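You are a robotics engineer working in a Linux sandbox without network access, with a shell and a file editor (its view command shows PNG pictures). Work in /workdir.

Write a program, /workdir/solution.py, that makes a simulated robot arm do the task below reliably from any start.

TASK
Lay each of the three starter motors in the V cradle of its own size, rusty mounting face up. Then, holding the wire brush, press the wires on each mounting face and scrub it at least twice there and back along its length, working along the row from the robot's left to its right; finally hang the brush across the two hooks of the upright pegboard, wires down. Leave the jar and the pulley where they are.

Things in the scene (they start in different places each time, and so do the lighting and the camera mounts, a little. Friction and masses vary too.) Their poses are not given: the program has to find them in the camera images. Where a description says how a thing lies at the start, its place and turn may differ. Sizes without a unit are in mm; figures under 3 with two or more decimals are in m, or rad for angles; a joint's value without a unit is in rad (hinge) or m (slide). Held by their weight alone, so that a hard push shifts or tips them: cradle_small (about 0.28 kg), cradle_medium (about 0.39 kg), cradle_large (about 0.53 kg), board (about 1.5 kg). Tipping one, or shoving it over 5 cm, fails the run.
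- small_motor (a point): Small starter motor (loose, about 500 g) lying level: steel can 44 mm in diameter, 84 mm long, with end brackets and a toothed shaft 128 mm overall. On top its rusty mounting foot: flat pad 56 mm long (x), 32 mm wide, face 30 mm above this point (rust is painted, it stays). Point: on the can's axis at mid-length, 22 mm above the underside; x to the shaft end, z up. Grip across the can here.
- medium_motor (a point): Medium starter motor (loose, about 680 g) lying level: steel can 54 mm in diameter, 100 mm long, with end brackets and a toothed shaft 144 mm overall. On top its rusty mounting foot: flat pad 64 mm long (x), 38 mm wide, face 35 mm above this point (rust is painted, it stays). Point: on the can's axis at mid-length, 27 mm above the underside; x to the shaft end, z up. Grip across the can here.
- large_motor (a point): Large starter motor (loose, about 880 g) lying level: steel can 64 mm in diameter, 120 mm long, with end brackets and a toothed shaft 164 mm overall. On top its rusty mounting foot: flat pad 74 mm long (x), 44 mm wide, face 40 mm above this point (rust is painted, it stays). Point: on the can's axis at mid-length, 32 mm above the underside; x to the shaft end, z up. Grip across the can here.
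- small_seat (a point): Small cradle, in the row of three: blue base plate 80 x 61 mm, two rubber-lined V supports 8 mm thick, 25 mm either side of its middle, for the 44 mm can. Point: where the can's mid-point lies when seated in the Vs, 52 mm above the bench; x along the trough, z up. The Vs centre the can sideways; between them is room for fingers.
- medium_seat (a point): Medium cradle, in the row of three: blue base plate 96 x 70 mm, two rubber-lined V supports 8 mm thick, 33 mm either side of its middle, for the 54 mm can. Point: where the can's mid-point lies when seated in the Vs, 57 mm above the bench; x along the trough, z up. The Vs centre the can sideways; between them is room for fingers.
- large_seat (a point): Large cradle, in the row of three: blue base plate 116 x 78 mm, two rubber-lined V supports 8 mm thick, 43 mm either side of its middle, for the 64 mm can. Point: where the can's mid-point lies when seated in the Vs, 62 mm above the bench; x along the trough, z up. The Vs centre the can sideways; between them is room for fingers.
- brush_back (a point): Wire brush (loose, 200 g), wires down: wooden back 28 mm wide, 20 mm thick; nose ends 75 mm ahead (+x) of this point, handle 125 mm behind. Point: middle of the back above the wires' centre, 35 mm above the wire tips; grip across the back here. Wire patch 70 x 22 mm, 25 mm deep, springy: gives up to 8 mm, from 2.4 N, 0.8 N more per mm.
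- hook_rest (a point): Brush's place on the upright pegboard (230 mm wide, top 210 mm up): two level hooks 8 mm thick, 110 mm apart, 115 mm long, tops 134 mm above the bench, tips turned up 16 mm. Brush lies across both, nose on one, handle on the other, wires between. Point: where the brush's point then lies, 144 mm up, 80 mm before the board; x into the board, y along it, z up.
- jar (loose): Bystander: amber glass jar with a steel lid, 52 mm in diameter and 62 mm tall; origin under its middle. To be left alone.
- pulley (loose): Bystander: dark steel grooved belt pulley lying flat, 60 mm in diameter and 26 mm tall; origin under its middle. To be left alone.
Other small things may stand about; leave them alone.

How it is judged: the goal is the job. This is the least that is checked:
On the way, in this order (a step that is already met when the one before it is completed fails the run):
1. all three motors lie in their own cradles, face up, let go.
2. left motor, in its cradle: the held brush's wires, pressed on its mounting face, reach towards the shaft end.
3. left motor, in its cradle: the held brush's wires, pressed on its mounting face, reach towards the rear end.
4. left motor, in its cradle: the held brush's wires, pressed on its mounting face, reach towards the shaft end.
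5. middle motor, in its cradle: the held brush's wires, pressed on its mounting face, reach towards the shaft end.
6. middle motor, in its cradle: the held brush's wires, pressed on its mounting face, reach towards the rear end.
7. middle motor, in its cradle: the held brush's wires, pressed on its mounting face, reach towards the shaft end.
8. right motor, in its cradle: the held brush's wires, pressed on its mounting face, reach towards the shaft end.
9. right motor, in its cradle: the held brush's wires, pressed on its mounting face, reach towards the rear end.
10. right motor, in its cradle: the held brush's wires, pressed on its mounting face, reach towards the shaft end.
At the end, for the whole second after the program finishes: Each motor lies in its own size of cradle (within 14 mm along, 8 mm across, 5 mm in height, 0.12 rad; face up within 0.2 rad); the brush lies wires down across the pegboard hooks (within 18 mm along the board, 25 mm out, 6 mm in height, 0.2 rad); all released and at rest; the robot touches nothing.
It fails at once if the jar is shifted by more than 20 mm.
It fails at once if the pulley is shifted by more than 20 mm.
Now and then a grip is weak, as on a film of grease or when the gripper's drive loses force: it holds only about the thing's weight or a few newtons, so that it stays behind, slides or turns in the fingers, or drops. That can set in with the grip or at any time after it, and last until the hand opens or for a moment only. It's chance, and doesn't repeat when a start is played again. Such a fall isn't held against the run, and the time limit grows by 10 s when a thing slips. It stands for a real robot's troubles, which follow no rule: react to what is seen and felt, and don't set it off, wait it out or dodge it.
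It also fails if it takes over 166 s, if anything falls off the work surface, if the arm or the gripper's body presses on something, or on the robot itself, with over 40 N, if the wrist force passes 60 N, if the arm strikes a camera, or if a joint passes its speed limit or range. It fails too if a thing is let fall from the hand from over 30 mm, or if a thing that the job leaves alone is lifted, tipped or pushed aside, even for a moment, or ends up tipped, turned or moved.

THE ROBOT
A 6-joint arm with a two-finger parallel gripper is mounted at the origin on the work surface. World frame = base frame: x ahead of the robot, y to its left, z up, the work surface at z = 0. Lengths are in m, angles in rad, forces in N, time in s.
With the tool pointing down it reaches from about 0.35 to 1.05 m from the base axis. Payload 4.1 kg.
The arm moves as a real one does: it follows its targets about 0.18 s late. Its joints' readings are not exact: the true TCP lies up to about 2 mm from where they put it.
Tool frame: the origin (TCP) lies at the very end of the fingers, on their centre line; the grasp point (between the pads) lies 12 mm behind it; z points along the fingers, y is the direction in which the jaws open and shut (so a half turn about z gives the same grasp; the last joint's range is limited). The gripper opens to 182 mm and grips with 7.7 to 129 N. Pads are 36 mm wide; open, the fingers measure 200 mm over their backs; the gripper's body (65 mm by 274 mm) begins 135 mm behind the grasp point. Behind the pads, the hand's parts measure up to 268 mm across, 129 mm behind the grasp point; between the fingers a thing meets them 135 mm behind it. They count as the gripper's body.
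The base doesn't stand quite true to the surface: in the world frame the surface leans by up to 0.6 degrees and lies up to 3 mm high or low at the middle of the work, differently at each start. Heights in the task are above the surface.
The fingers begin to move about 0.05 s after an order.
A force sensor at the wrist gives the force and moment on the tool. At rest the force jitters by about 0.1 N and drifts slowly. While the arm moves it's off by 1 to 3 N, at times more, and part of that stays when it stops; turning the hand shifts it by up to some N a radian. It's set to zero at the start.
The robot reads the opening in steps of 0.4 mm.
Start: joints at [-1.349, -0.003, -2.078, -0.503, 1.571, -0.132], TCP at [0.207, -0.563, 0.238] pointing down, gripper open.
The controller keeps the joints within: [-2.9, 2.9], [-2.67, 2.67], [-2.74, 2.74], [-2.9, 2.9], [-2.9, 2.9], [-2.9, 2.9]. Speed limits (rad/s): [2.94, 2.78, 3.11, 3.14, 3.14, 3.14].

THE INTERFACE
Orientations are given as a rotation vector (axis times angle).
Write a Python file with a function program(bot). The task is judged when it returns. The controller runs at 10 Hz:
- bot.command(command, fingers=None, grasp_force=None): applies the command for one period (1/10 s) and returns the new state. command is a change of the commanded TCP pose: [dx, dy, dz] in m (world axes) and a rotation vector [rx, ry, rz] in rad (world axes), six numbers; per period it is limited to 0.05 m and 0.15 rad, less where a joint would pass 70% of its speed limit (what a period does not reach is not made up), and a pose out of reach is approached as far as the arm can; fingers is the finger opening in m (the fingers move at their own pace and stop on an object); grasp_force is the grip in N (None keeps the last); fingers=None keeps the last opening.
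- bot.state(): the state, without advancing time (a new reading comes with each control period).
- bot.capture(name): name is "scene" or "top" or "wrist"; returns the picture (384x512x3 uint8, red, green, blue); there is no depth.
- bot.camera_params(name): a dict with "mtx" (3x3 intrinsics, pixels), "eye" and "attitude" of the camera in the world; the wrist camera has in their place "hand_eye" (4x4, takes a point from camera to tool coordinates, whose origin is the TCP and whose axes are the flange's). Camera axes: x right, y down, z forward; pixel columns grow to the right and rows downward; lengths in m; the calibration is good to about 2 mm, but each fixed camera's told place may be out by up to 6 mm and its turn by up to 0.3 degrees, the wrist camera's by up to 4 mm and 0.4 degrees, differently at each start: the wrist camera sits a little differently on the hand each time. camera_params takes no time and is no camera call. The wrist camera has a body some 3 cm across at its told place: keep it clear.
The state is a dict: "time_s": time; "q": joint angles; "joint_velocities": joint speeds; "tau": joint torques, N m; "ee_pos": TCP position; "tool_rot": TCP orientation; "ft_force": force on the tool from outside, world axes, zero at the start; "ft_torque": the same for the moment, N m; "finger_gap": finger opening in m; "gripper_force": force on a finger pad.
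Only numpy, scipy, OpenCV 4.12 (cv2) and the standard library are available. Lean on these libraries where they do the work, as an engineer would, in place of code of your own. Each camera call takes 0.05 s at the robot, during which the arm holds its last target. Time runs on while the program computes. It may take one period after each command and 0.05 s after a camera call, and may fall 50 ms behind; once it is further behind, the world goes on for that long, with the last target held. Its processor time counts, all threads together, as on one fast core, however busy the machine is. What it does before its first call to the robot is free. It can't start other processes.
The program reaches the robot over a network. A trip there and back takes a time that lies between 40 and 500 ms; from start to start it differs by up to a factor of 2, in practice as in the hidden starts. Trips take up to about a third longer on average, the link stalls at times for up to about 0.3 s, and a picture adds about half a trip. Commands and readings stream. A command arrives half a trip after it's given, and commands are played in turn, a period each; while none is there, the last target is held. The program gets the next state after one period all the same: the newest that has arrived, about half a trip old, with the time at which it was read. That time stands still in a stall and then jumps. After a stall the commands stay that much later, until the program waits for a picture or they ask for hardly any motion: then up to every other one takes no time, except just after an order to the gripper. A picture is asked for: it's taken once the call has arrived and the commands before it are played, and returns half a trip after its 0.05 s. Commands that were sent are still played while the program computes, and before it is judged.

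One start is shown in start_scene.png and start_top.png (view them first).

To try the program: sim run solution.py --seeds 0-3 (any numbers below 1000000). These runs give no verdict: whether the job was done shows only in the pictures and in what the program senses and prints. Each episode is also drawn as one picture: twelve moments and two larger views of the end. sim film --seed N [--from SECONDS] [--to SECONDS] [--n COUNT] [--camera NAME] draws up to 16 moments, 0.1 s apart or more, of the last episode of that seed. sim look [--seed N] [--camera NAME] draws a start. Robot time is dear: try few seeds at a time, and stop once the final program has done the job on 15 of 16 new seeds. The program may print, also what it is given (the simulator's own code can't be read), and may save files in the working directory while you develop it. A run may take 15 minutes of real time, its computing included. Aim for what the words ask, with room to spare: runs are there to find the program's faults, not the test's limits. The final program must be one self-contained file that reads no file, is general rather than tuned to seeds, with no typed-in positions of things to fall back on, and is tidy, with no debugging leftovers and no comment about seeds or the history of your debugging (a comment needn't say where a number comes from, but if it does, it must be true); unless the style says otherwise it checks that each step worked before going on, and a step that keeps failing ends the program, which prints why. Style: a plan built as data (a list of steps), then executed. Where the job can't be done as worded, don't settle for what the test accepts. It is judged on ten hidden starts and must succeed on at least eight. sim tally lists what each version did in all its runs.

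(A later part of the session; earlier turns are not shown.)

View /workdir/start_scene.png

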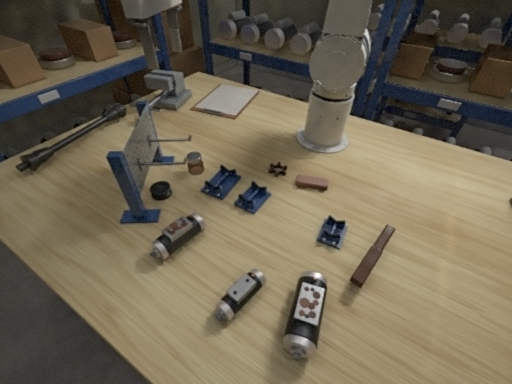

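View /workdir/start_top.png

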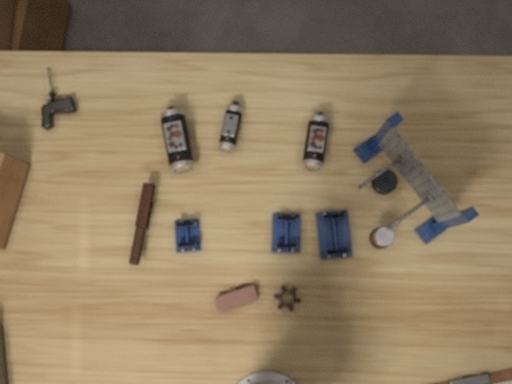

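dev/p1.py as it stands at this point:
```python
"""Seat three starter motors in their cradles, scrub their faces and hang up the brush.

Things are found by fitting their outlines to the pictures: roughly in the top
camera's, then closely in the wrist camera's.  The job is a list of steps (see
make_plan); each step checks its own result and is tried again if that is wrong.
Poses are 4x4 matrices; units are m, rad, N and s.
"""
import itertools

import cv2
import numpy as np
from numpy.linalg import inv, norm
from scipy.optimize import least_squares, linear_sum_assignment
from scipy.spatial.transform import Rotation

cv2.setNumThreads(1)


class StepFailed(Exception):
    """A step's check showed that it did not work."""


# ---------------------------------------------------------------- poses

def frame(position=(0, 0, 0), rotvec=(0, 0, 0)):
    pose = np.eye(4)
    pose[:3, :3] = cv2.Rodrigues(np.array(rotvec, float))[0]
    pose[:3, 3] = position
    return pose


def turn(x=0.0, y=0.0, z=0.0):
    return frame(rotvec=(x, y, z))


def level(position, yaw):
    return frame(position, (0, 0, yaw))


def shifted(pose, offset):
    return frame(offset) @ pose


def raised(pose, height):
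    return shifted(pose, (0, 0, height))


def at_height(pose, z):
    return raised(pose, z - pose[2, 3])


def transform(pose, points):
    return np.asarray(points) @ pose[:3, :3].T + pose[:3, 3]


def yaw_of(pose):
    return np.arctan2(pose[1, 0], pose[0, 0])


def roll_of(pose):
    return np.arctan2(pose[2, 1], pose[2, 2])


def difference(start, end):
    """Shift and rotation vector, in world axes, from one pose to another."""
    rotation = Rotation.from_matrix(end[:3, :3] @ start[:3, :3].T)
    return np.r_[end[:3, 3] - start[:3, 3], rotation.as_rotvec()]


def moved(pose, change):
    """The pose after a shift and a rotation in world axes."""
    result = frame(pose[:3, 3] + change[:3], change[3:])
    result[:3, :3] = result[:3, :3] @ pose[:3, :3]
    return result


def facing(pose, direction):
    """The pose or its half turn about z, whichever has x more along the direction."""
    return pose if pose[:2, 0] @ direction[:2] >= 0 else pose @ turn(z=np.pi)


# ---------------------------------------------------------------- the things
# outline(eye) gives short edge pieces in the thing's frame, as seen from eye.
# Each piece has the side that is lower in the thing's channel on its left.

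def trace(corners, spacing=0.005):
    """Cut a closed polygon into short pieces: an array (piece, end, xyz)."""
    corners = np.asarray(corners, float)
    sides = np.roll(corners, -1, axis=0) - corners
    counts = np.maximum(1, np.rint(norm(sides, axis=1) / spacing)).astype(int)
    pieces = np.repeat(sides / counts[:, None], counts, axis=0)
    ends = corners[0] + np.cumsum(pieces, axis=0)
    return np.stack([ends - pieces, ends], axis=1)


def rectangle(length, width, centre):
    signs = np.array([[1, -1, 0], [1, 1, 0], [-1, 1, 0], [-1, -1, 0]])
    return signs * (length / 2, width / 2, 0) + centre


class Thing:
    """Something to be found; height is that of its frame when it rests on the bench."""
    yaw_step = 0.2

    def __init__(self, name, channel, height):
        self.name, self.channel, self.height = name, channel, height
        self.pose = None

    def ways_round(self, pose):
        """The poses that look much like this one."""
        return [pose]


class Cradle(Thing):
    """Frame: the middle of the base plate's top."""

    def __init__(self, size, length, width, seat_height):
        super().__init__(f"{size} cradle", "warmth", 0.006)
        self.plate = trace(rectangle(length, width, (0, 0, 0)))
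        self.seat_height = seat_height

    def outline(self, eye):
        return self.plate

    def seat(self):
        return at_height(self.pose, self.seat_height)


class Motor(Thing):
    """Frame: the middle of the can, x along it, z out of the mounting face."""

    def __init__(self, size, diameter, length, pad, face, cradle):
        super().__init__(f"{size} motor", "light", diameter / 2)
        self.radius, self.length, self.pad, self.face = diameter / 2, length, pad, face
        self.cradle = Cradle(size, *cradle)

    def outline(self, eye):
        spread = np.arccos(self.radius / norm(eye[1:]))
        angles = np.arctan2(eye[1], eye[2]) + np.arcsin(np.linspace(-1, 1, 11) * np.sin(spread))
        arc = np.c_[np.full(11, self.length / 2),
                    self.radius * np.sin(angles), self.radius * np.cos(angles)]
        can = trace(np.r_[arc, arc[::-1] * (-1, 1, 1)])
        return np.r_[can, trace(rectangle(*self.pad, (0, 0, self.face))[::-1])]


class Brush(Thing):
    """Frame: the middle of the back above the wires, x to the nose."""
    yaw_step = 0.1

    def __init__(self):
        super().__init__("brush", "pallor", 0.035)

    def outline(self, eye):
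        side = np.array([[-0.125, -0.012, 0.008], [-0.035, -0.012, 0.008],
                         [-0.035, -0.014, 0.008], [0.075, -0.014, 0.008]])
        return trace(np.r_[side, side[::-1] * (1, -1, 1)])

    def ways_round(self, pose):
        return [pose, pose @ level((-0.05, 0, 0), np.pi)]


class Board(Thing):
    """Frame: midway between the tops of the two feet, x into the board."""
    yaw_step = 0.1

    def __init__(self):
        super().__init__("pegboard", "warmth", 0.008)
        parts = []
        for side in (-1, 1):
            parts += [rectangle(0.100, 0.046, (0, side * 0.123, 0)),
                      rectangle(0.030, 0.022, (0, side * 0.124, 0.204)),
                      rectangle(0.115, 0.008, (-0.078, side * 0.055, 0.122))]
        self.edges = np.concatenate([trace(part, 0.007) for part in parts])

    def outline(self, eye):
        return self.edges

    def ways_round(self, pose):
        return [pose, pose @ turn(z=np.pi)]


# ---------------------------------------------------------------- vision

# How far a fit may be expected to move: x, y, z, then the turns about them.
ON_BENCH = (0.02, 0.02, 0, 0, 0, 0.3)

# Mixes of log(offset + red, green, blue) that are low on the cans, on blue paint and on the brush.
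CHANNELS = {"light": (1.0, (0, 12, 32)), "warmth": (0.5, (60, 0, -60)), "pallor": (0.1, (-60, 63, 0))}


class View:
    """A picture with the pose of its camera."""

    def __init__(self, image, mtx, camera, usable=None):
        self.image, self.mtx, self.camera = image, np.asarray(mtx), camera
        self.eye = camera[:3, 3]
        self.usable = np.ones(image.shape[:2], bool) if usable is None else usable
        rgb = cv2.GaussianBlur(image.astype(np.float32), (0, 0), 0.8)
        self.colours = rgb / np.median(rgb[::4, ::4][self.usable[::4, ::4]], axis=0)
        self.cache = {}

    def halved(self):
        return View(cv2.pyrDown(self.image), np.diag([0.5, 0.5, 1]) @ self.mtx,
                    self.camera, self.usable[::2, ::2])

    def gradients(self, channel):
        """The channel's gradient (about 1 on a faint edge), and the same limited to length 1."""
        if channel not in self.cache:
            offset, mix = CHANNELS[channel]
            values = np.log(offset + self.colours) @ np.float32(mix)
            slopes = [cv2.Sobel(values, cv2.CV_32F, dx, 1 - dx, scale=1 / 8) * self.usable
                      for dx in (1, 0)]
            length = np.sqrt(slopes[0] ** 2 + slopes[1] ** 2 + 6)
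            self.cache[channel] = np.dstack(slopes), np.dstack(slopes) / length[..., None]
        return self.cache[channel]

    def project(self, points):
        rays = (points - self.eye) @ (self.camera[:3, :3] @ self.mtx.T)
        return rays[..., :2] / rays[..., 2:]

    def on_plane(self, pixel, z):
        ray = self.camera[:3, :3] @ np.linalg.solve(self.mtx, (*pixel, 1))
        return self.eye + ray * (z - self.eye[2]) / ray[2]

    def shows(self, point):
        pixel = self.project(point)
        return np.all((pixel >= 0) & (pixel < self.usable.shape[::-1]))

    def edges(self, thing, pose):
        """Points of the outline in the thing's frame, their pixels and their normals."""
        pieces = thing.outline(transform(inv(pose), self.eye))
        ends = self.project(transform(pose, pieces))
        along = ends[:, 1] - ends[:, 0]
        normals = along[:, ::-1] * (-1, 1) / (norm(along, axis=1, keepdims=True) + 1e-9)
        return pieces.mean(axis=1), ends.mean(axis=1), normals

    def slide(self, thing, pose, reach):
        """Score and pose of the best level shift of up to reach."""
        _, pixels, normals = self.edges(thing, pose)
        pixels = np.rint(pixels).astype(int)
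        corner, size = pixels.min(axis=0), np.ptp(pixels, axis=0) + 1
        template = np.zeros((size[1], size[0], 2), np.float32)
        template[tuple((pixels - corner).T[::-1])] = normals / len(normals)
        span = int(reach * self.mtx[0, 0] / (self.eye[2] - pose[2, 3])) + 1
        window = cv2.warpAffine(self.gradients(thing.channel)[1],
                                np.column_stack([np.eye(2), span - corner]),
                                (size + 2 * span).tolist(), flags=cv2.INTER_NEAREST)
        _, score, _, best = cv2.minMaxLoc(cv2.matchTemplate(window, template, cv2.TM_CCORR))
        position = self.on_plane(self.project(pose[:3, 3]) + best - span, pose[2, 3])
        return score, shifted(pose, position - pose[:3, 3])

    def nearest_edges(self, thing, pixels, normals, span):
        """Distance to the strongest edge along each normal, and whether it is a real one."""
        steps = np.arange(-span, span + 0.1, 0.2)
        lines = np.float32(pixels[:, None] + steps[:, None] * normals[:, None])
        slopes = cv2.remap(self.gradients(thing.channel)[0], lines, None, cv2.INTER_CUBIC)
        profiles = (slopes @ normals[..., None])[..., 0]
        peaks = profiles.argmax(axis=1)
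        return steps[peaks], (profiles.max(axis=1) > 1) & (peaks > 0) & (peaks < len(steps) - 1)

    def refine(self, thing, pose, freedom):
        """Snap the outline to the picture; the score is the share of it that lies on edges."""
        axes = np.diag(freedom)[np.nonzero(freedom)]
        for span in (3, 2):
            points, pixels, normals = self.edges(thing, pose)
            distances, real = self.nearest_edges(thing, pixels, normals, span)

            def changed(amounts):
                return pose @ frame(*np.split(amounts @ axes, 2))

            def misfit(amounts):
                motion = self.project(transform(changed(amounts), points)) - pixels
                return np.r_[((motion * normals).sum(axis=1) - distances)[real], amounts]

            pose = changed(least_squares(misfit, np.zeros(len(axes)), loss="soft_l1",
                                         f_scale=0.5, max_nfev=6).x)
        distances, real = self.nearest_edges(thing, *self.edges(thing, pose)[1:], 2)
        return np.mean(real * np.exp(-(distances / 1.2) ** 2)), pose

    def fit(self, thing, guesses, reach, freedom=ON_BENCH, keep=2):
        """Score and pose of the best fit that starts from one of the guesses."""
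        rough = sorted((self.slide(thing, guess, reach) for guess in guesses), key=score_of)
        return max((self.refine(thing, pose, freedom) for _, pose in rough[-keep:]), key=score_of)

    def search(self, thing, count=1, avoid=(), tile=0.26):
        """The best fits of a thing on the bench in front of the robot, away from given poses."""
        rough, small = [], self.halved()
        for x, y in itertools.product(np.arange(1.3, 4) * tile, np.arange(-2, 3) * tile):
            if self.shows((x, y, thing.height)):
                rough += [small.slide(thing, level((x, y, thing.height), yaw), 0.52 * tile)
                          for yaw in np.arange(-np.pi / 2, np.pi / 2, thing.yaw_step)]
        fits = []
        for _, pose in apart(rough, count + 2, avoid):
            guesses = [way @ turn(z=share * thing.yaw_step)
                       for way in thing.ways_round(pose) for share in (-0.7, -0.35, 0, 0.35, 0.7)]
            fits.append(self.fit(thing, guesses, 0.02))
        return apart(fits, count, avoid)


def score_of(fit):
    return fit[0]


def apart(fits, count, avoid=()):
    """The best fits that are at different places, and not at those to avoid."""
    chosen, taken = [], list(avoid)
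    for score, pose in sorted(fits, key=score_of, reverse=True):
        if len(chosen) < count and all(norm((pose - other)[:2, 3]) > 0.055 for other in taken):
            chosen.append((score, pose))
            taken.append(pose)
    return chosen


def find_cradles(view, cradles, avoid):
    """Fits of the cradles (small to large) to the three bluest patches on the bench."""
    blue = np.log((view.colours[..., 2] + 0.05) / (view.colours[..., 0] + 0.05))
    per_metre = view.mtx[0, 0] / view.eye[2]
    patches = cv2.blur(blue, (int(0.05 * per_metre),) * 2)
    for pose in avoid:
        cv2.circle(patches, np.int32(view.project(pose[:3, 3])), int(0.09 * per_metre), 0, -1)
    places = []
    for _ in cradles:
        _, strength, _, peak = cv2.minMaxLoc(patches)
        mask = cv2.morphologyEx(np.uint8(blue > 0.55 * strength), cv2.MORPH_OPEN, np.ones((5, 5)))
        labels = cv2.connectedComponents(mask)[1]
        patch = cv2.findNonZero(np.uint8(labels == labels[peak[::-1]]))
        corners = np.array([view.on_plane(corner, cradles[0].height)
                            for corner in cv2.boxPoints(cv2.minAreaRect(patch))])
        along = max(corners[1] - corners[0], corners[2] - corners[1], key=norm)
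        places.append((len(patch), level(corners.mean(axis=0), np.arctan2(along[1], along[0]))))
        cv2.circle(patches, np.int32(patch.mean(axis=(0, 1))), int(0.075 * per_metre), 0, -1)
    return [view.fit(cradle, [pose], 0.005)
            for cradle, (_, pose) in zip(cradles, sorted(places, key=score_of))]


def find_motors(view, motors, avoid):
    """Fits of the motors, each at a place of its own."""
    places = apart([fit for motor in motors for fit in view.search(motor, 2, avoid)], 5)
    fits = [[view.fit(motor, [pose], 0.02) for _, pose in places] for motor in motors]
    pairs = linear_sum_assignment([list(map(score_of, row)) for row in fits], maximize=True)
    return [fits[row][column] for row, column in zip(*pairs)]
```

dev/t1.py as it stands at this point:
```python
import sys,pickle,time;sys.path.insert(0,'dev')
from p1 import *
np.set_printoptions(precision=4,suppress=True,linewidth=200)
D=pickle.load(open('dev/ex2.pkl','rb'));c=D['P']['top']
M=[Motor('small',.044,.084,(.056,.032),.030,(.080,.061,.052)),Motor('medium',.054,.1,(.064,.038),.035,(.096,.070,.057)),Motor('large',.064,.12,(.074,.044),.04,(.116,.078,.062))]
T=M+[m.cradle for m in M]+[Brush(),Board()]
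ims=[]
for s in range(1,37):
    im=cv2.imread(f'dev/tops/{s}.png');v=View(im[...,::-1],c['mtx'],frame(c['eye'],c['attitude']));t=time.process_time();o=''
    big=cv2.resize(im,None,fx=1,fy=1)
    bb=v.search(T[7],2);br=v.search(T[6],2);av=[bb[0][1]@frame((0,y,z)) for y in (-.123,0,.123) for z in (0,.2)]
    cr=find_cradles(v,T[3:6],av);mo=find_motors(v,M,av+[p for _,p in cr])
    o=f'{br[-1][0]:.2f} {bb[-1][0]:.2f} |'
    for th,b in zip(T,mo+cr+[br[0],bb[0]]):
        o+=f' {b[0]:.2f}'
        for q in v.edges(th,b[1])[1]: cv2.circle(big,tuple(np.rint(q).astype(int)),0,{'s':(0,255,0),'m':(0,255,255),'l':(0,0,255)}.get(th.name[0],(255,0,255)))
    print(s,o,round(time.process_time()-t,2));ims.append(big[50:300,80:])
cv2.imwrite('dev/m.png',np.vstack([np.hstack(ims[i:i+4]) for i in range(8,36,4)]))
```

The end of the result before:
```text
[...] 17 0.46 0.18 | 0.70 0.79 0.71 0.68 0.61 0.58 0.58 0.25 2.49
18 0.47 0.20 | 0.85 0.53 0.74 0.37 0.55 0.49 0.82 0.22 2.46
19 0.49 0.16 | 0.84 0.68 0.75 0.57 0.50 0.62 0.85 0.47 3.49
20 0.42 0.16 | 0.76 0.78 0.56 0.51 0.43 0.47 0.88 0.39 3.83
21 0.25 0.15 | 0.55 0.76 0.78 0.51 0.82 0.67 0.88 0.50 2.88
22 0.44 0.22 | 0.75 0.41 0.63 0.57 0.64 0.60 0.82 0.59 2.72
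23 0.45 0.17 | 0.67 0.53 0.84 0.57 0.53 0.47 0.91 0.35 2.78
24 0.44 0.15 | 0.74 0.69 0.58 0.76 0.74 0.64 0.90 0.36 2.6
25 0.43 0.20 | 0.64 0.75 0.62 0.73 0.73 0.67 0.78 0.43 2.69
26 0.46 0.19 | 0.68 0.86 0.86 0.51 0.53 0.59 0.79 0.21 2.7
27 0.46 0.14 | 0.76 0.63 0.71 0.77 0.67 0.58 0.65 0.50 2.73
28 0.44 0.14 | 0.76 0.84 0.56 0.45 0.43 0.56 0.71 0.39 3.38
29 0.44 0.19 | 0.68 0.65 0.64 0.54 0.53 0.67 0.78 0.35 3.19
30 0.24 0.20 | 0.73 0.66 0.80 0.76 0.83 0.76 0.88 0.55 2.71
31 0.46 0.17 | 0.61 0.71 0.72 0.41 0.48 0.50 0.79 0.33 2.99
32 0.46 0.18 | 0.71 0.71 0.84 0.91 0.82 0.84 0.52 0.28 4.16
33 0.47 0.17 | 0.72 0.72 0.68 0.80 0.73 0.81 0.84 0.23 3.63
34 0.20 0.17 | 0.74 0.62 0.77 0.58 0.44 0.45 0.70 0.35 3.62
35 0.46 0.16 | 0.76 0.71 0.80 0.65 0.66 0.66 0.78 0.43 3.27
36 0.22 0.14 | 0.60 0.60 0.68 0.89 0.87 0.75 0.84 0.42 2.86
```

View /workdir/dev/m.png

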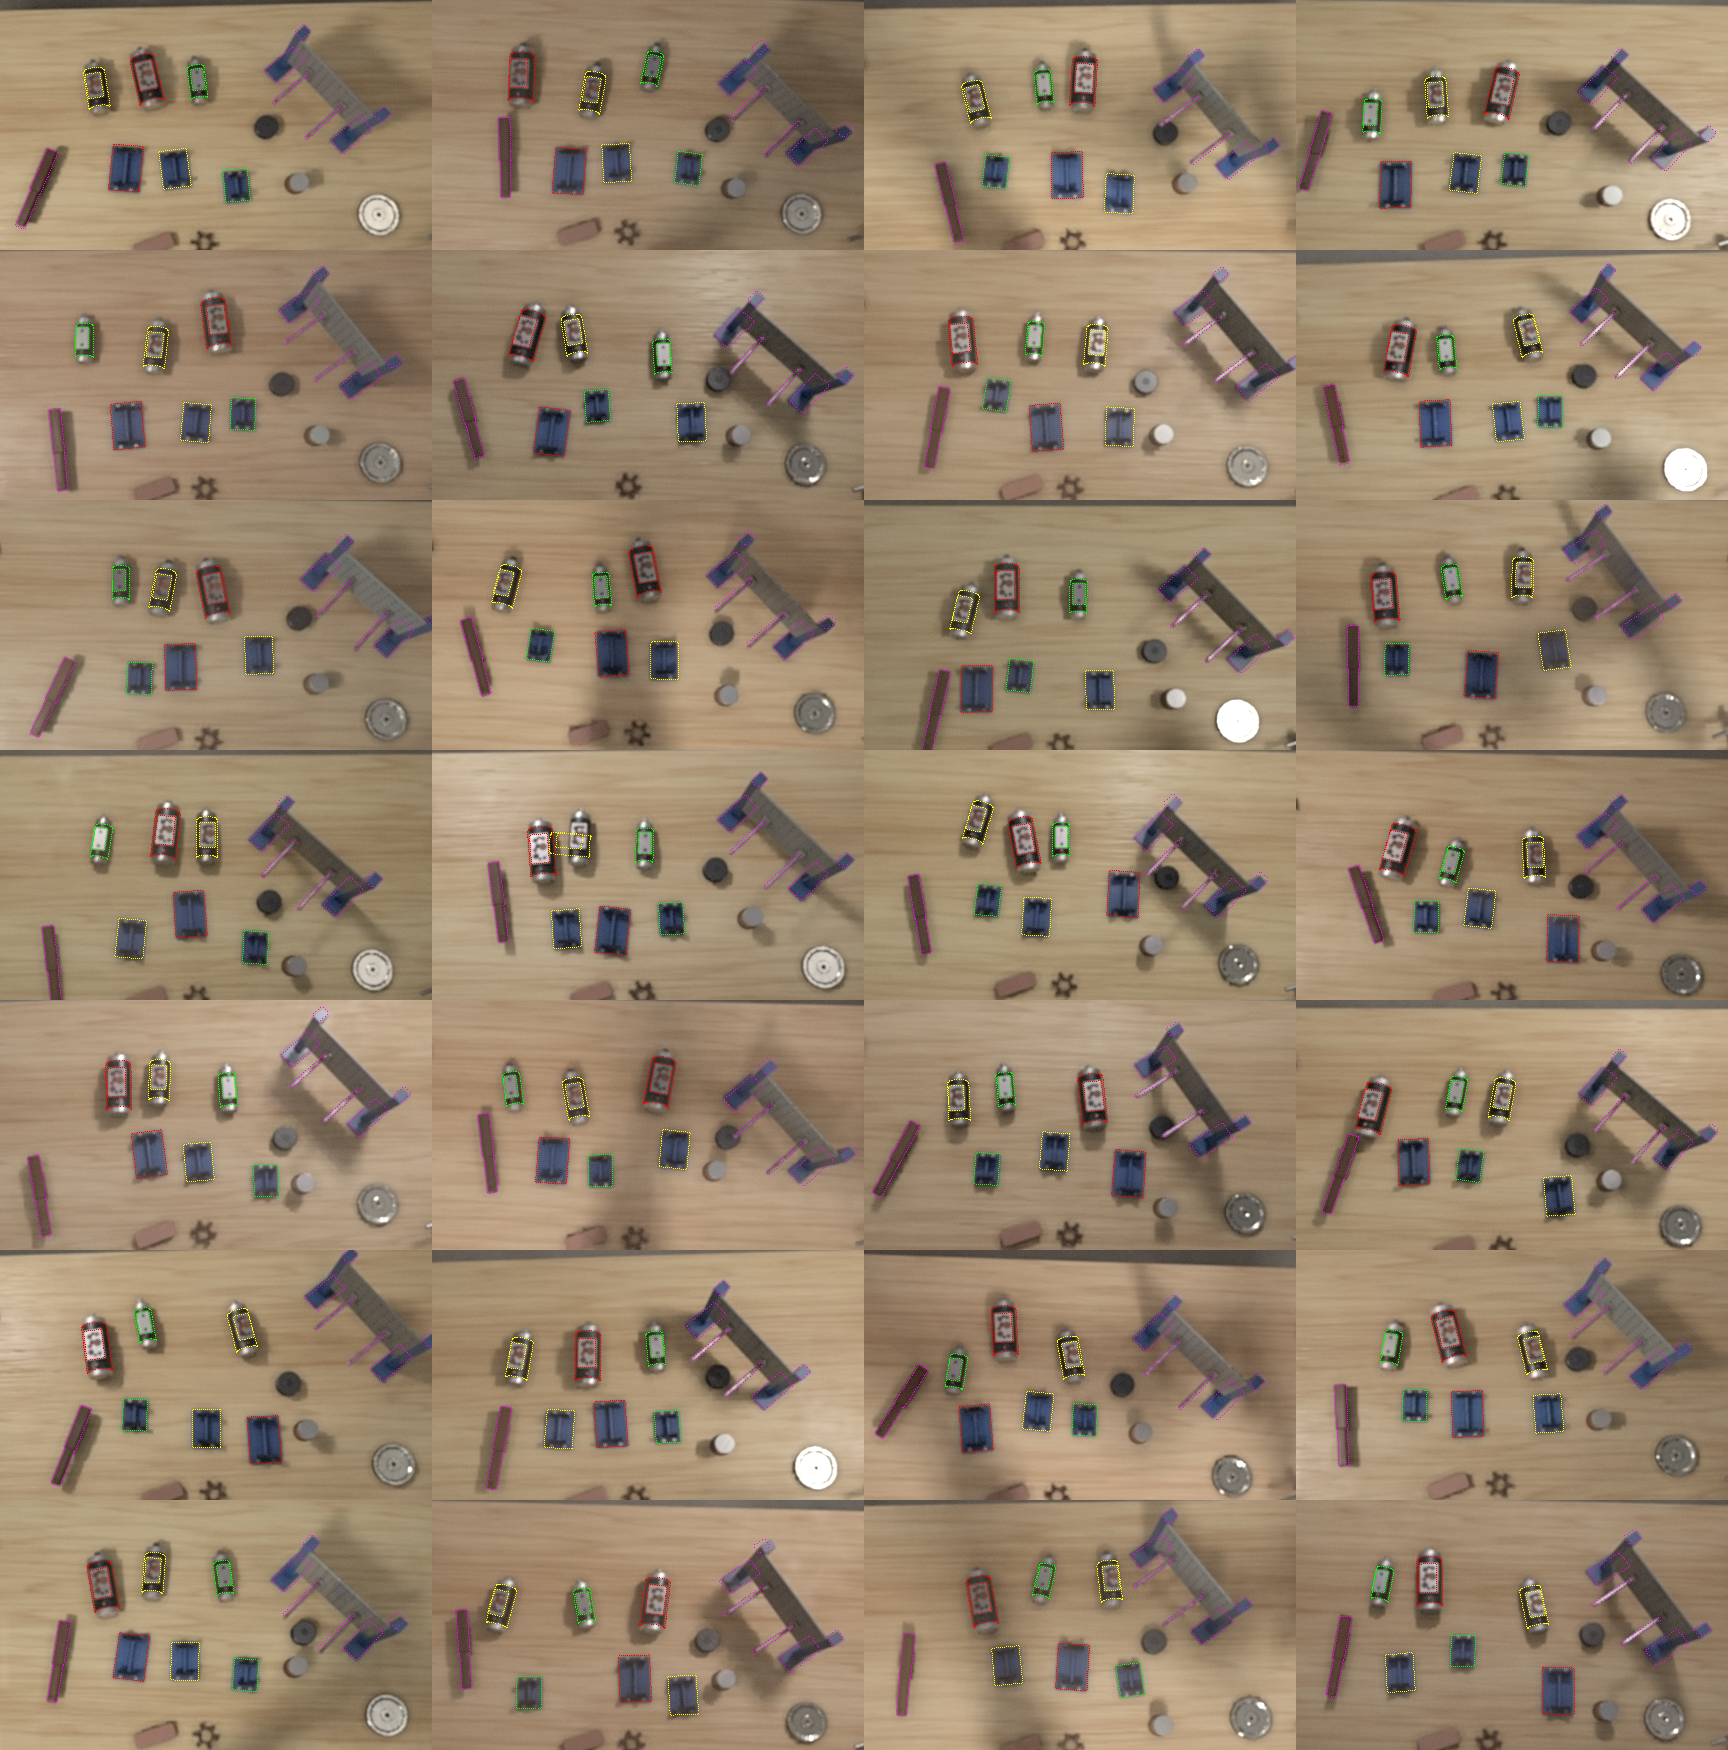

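```bash
cd /workdir; cat > dev/ed.py <<'E'
class Ed:
    def __init__(s,f): s.f=f;s.s=open(f).read()
    def rep(s,a,b):
        assert a in s.s,a
        s.s=s.s.replace(a,b)
    def cut(s,a,b,new=''):
        i=s.s.index(a);j=s.s.index(b,i) if b else len(s.s);s.s=s.s[:i]+new+s.s[j:]
    def save(s): open(s.f,'w').write(s.s)
E
cd dev; python3 - <<'E'
from ed import Ed
e=Ed('p1.py')
e.cut('        fits = []\n','def score_of','''        fits = []
        for _, pose in apart(rough, 2 * count + 2, avoid, 0.015):
            guesses = [way @ turn(z=share * thing.yaw_step)
                       for way in thing.ways_round(pose) for share in (-0.5, 0, 0.5)]
            fits.append(self.fit(thing, guesses, 0.02, keep=1))
        return apart(fits, count, avoid)


''')
e.cut('def apart','def find_cradles','''def distance(pose, other):
    return norm(pose[:2, 3] - other[:2, 3])


def apart(fits, count, avoid=(), spacing=0.055):
    """The best fits that are at different places, and not at those to avoid."""
    chosen = []
    for score, pose in sorted(fits, key=score_of, reverse=True):
        if (len(chosen) < count and all(distance(pose, other) > 0.045 for other in avoid)
                and all(distance(pose, other) > spacing for _, other in chosen)):
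            chosen.append((score, pose))
    return chosen


''')
e.save()
E
cd ..; OMP_NUM_THREADS=1 python3 dev/t1.py | awk '{print $1,$5,$6,$7,$11,$12,$13}' | column -c 160
cat > dev/t2.py <<'E'
import sys,pickle,time;sys.path.insert(0,'dev')
from p1 import *
np.set_printoptions(precision=4,suppress=True,linewidth=200)
D=pickle.load(open('dev/ex2.pkl','rb'));c=D['P']['top'];W=D['P']['wrist']
M=[Motor('small',.044,.084,(.056,.032),.030,(.080,.061,.052)),Motor('medium',.054,.1,(.064,.038),.035,(.096,.070,.057)),Motor('large',.064,.12,(.074,.044),.04,(.116,.078,.062))]
T=M+[m.cradle for m in M]+[Brush(),Board()]
v=View(D['top'],c['mtx'],frame(c['eye'],c['attitude']))
bb=v.search(T[7]);br=v.search(T[6]);av=[bb[0][1]@frame((0,y,z)) for y in (-.123,0,.123) for z in (0,.2)]
cr=find_cradles(v,T[3:6],av);mo=find_motors(v,M,av+[p for _,p in cr])
for th,b in zip(T,mo+cr+br+bb): th.pose=b[1];print(th.name,round(b[0],2),b[1][:3,3],round(yaw_of(b[1]),3))
ims=[]
for i,ks in [(1,[7]),(2,[7,0]),(4,[0]),(5,[1,2]),(6,[4,5]),(7,[5]),(8,[4]),(9,[6])]:
    im,s=D['w'][i];u=np.ones((384,512),bool);u[250:]=0
    v=View(im,W['mtx'],frame(s['ee_pos'],s['tool_rot'])@W['hand_eye'],u);big=cv2.resize(im[...,::-1],None,fx=2,fy=2,interpolation=cv2.INTER_CUBIC)
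    for k in ks:
        th=T[k];t=time.process_time();sc,p=v.fit(th,[w@turn(z=a) for w in th.ways_round(th.pose) for a in (-.05,0,.05)],.025,(.02,.02,.01,.3*(k<3),0,.3))
        print(i,th.name,round(sc,2),p[:3,3],round(yaw_of(p),3),round(roll_of(p),3),round(time.process_time()-t,3))
        for q in v.edges(th,p)[1]: cv2.circle(big,tuple(np.rint(q*2+.5).astype(int)),0,(0,255,0))
    ims.append(big[:530])
cv2.imwrite('dev/m.png',np.vstack([np.hstack(ims[i:i+2]) for i in range(0,8,2)]))
E
python3 dev/t2.py
```

View /workdir/dev/m.png

```text
small motor 0.64 [ 0.6453 -0.1413  0.022 ] 0.227
medium motor 0.58 [0.6202 0.1867 0.027 ] -0.121
large motor 0.64 [0.6178 0.0929 0.032 ] -0.217
small cradle 0.68 [ 0.4328 -0.2011  0.006 ] 3.06
medium cradle 0.68 [0.4739 0.0274 0.006 ] -3.042
large cradle 0.7 [0.4238 0.1472 0.006 ] -0.047
brush 0.81 [0.4934 0.3725 0.035 ] -0.044
pegboard 0.61 [ 0.625  -0.3843  0.008 ] -0.844
1 pegboard 0.4 [ 0.6255 -0.3836  0.0044] -0.849 0.0 0.04
2 pegboard 0.45 [ 0.6265 -0.386   0.0048] -0.846 0.0 0.04
2 small motor 0.78 [ 0.6463 -0.1415  0.02  ] 0.248 0.1 0.022
4 small motor 0.87 [ 0.6457 -0.1409  0.021 ] 0.238 -0.001 0.023
5 medium motor 0.85 [0.6216 0.1881 0.0275] -0.155 0.011 0.024
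5 large motor 0.6 [0.619  0.0922 0.0361] -0.238 -0.007 0.022
6 medium cradle 0.72 [0.4718 0.0267 0.0049] -3.074 0.0 0.018
6 large cradle 0.86 [0.4222 0.1497 0.0011] -0.058 0.0 0.016
7 large cradle 0.93 [0.4257 0.1472 0.0016] -0.057 0.0 0.02
8 medium cradle 0.9 [0.4755 0.0294 0.0001] -3.075 0.0 0.02
9 brush 0.68 [0.4964 0.377  0.0375] -0.062 0.0 0.029
bash: column: command not found
```

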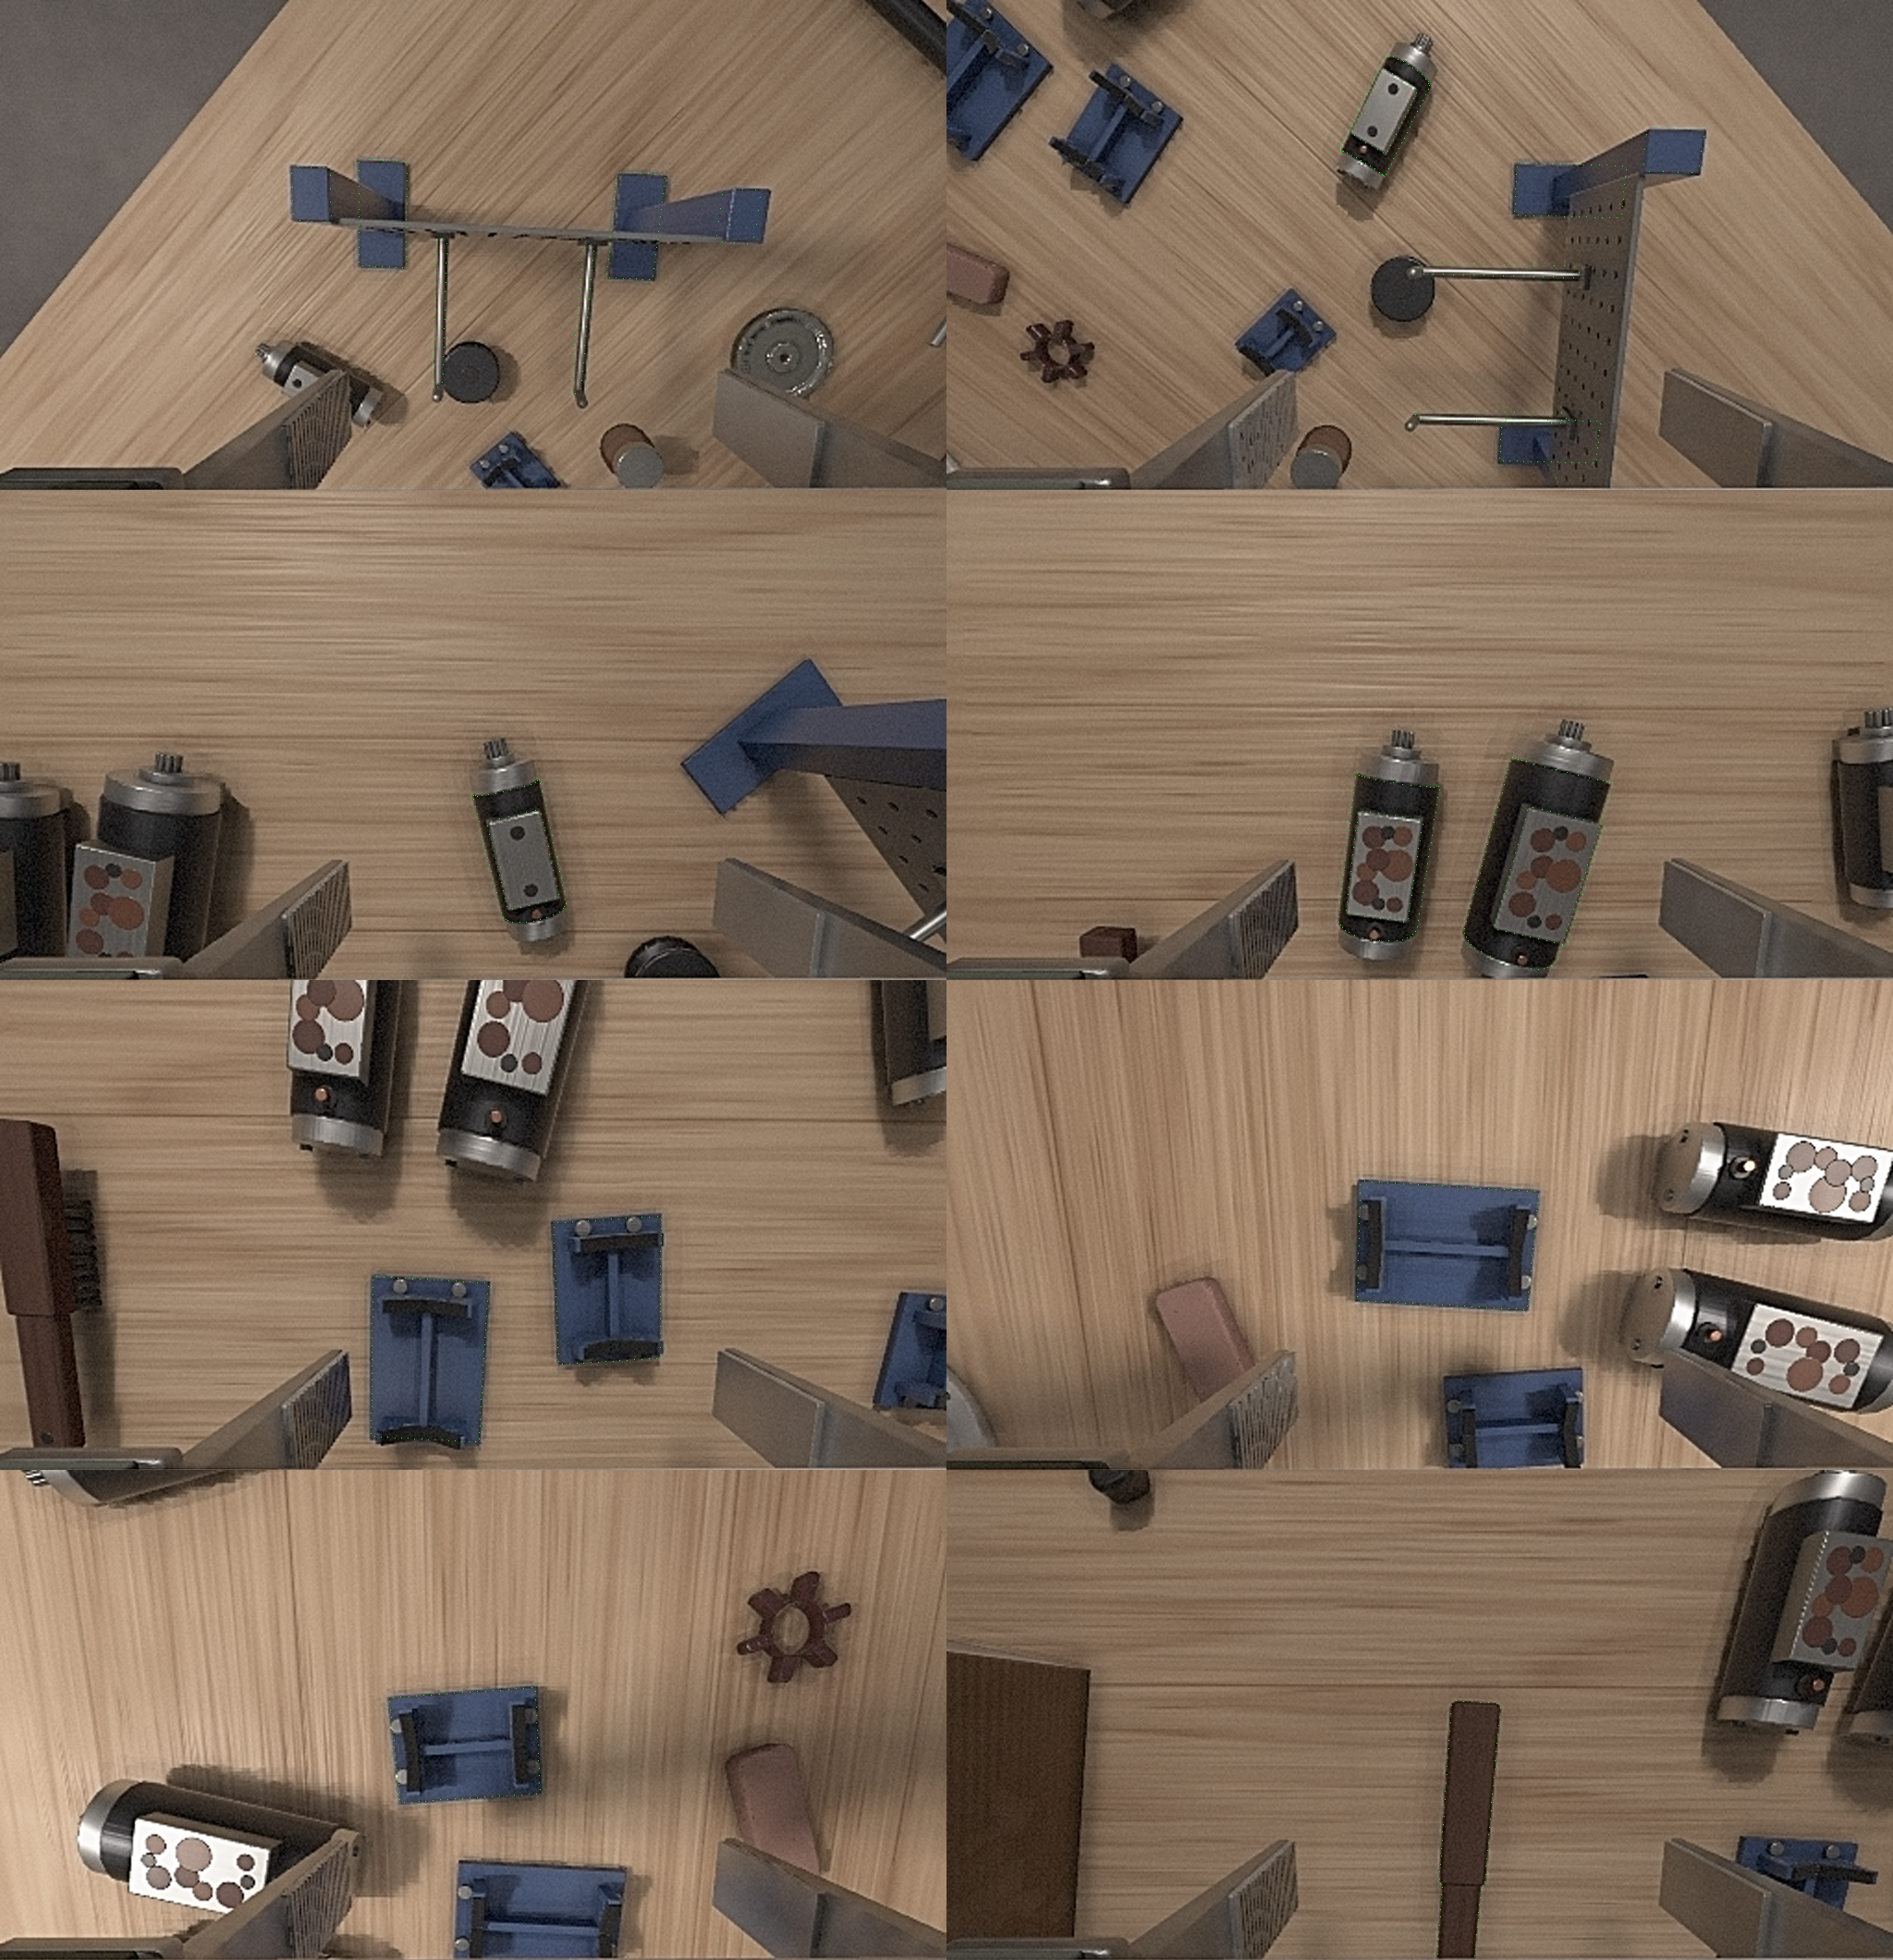

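```bash
cd /workdir; OMP_NUM_THREADS=1 python3 dev/t1.py | awk '{print $1,$5,$6,$7,$11,$12,$13}' | paste - - - &
cat > dev/p2.py <<'E'


# ---------------------------------------------------------------- the arm

PERIOD = 0.1
DOWN = turn(x=np.pi)    # the tool pointing down, in a level frame


class Arm:
    """Smooth moves, the gripper and the cameras, over a link with delay."""

    def __init__(self, bot):
        self.bot = bot
        self.state = bot.state()
        self.target = self.pose()
        self.wrist = bot.camera_params("wrist")
        self.hand_eye = np.array(self.wrist["hand_eye"])
        self.opening = self.state["finger_gap"]

    def pose(self):
        return frame(self.state["ee_pos"], self.state["tool_rot"])

    def step(self, target=None, **gripper):
        target = self.target if target is None else target
        self.state = self.bot.command(difference(self.target, target), **gripper)
        self.target = target

    def move(self, goal, speed=0.45, watch=None):
        """Go straight to the goal; stop and return True as soon as watch() is true."""
        start, change = self.target, difference(self.target, goal)
        length, angle = norm(change[:3]), norm(change[3:])
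        duration = max(1.5 * length / speed, 1.5 * angle / 1.3, np.sqrt(6 * length / 1.6))
        for share in np.linspace(0, 1, int(duration / PERIOD + 1.9))[1:]:
            self.step(moved(start, change * share ** 2 * (3 - 2 * share)))
            if watch and watch():
                return True
        return False

    def wait(self, periods):
        for _ in range(periods):
            self.step()

    def top_view(self):
        camera = self.bot.camera_params("top")
        return View(self.bot.capture("top"), camera["mtx"], frame(camera["eye"], camera["attitude"]))

    def wrist_view(self):
        self.wait(3)
        image = self.bot.capture("wrist")
        self.state = self.bot.state()
        usable = np.ones(image.shape[:2], bool)
        usable[250:] = False
        return View(image, self.wrist["mtx"], self.pose() @ self.hand_eye, usable)
E
cat dev/p1.py dev/p2.py > dev/ex3.py; cat >> dev/ex3.py <<'E'
import pickle
def program(bot):
    np.set_printoptions(precision=4,suppress=True,linewidth=200)
    M=[Motor('small',.044,.084,(.056,.032),.030,(.080,.061,.052)),Motor('medium',.054,.1,(.064,.038),.035,(.096,.070,.057)),Motor('large',.064,.12,(.074,.044),.04,(.116,.078,.062))]
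    T=M+[m.cradle for m in M]+[Brush(),Board()]
    log=[];views=[]
    class A(Arm):
        def step(s,*a,**k):
            Arm.step(s,*a,**k);log.append((s.target,s.state))
    a=A(bot);v=a.top_view()
    bb=v.search(T[7]);br=v.search(T[6]);av=[bb[0][1]@frame((0,y,z)) for y in (-.123,0,.123) for z in (0,.2)]
    cr=find_cradles(v,T[3:6],av);mo=find_motors(v,M,av+[p for _,p in cr])
    for th,b in zip(T,mo+cr+br+bb): th.pose=facing(b[1],np.array([1,0]))
    def look(th,dy=0,upd=True):
        p=level(th.pose[:3,3],yaw_of(th.pose)+dy)@DOWN@frame(-a.hand_eye[:3,3]);a.move(at_height(p,.13));v=a.wrist_view();views.append((v.image,v.camera))
        sc,p=v.fit(th,[th.pose@turn(z=x) for x in (-.05,0,.05)],.025,(.02,.02,0,.3*(th in M),0,.3));print(a.state['time_s'],th.name,sc,p[:3,3],yaw_of(p),roll_of(p))
        if upd: th.pose=level(p[:3,3],yaw_of(p))
        return p
    def pick(th,w,f,off=0):
        g=th.pose@DOWN@frame((0,off,.012));a.step(fingers=w+.025);a.move(at_height(g,.13));a.move(g,.15);a.wait(3);a.step(fingers=0,grasp_force=f);a.wait(8);return g
    a.move(raised(a.target,.05));a.step(fingers=.1);a.move(at_height(M[0].cradle.pose@DOWN,.28))
    m=M[0];look(m.cradle,-.7);look(m.cradle,.7);look(m.cradle);look(m)
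    g=pick(m,.044,30);a.move(raised(g,.09),.15);s=m.cradle.seat()@DOWN@frame((0,0,.012));a.move(at_height(s,.1),.25);a.move(raised(s,.008),.1);a.step(grasp_force=15);a.wait(5)
    for i in range(32):
        a.step(raised(a.target,-.0005))
        if a.state['ft_force'][2]>20: break
    a.wait(5);a.step(fingers=.08);a.wait(5);a.move(at_height(a.target,.13));m.pose=m.cradle.seat();look(m)
    m=M[1];look(m);g=pick(m,.054,20,.005);a.step(fingers=.09);a.wait(5);a.move(at_height(a.target,.13));look(m)
    g=pick(m,.054,20);a.move(raised(g,.085),.15);a.wait(3);a.step(grasp_force=7.7);a.wait(10)
    for i in range(6): a.step(shifted(a.target,(-.003,-.004*min(i+1,3),0)),**({'fingers':.1} if i==2 else {}))
    a.move(at_height(a.target,.13));a.wait(10);look(m,upd=False)
    b=T[6];look(b);g=pick(b,.028,40);a.move(raised(g,.01),.1);a.wait(5)
    for i in range(40):
        a.step(raised(a.target,-.0005))
        if a.state['ft_force'][2]>4: break
    a.wait(5);c=a.target
    for x in (.025,-.025,.025,0): a.move(c@frame((x,0,0)),.1)
    a.move(at_height(a.target,.14));v=a.wrist_view();views.append((v.image,v.camera));a.step(fingers=.1);a.wait(15);look(b,upd=False)
    pickle.dump((log,views),open('dev/ex3.pkl','wb'))
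E
sim run dev/ex3.py --seeds 13; wait; python3 -c "import matplotlib; print(matplotlib.__version__)"
```

```text
seed 13: ran (57.0 s, 2.0 s of it while the program computed)
  peaks (forces smoothed over 0.04 s; joint_speed as a share of its limit): {'wrist_N': 35.44, 'joint_speed': 0.44}
  printed:
    5.675 small cradle 0.5718878181814363 [ 0.452  -0.1496  0.006 ] -0.0712326942579159 0.0
    7.85 small cradle 0.718651807842541 [ 0.4591 -0.1527  0.006 ] -0.06915985078083726 0.0
    9.1167 small cradle 0.6732459154705533 [ 0.4523 -0.1485  0.006 ] -0.06758815942149388 0.0
    11.0917 small motor 0.8157144180143762 [0.6493 0.2522 0.022 ] -0.005958909465837982 -0.004218921573407465
    25.225 small motor 0.6052977539478926 [ 0.4526 -0.1518  0.0521] -0.07047080537104872 -0.12433776080858375
    26.7833 medium motor 0.8273005013955764 [0.6272 0.0694 0.027 ] -0.1425454131076901 0.0007900196781279741
    32.2583 medium motor 0.839719827120079 [0.6245 0.0594 0.027 ] -0.1515401098244817 0.00020091898409960084
    40.75 medium motor 0.8194321529482189 [0.6444 0.0553 0.027 ] -0.11978998670658289 0.0022443449590958857
    42.35 brush 0.9296578456765835 [0.3968 0.312  0.035 ] 0.11449798640021397 0.0
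    55.6667 brush 0.9447950245196869 [0.3964 0.3067 0.035 ] 0.04121658141239935 0.0
seed 13 drawn, picture: /workdir/pics/film_3_13.png
1 run
1 0.66 0.60 0.63 0.84 0.30 3.16	2 0.72 0.83 0.56 0.84 0.25 3.86	3 0.68 0.82 0.80 0.83 0.41 3.79
4 0.64 0.66 0.73 0.77 0.35 3.42	5 0.80 0.85 0.56 0.85 0.27 2.79	6 0.79 0.57 0.81 0.70 0.31 2.93
7 0.65 0.58 0.64 0.83 0.62 3.73	8 0.61 0.82 0.81 0.91 0.37 3.69	9 0.75 0.67 0.80 0.79 0.28 3.9
10 0.76 0.76 0.59 0.89 0.24 3.94	11 0.80 0.77 0.77 0.80 0.40 3.95	12 0.68 0.81 0.81 0.70 0.47 3.59
13 0.72 0.84 0.74 0.67 0.30 4.28	14 0.75 0.82 0.57 0.81 0.38 3.83	15 0.76 0.80 0.65 0.88 0.51 3.87
16 0.78 0.60 0.57 0.81 0.53 3.73	17 0.70 0.79 0.71 0.58 0.24 4.23	18 0.84 0.52 0.74 0.82 0.21 3.02
19 0.84 0.68 0.75 0.85 0.46 3.97	20 0.76 0.78 0.56 0.88 0.40 4.22	21 0.54 0.77 0.78 0.88 0.50 4.03
22 0.75 0.75 0.63 0.82 0.59 4.32	23 0.67 0.53 0.84 0.91 0.35 3.98	24 0.74 0.69 0.58 0.91 0.35 3.94
25 0.65 0.74 0.62 0.78 0.43 3.82	26 0.68 0.86 0.86 0.79 0.20 4.06	27 0.76 0.63 0.71 0.65 0.50 4.05
28 0.76 0.84 0.56 0.71 0.38 4.19	29 0.68 0.65 0.64 0.78 0.35 3.97	30 0.73 0.66 0.80 0.89 0.55 4.18
31 0.61 0.71 0.72 0.79 0.32 4.19	32 0.71 0.71 0.84 0.52 0.29 4.18	33 0.72 0.72 0.68 0.84 0.23 3.97
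34 0.74 0.62 0.78 0.70 0.36 3.78	35 0.76 0.71 0.80 0.78 0.43 3.78	36 0.61 0.60 0.68 0.84 0.41 3.93
Traceback (most recent call last):
  File "<string>", line 1, in <module>
    import matplotlib; print(matplotlib.__version__)
    ^^^^^^^^^^^^^^^^^
ModuleNotFoundError: No module named 'matplotlib'
```

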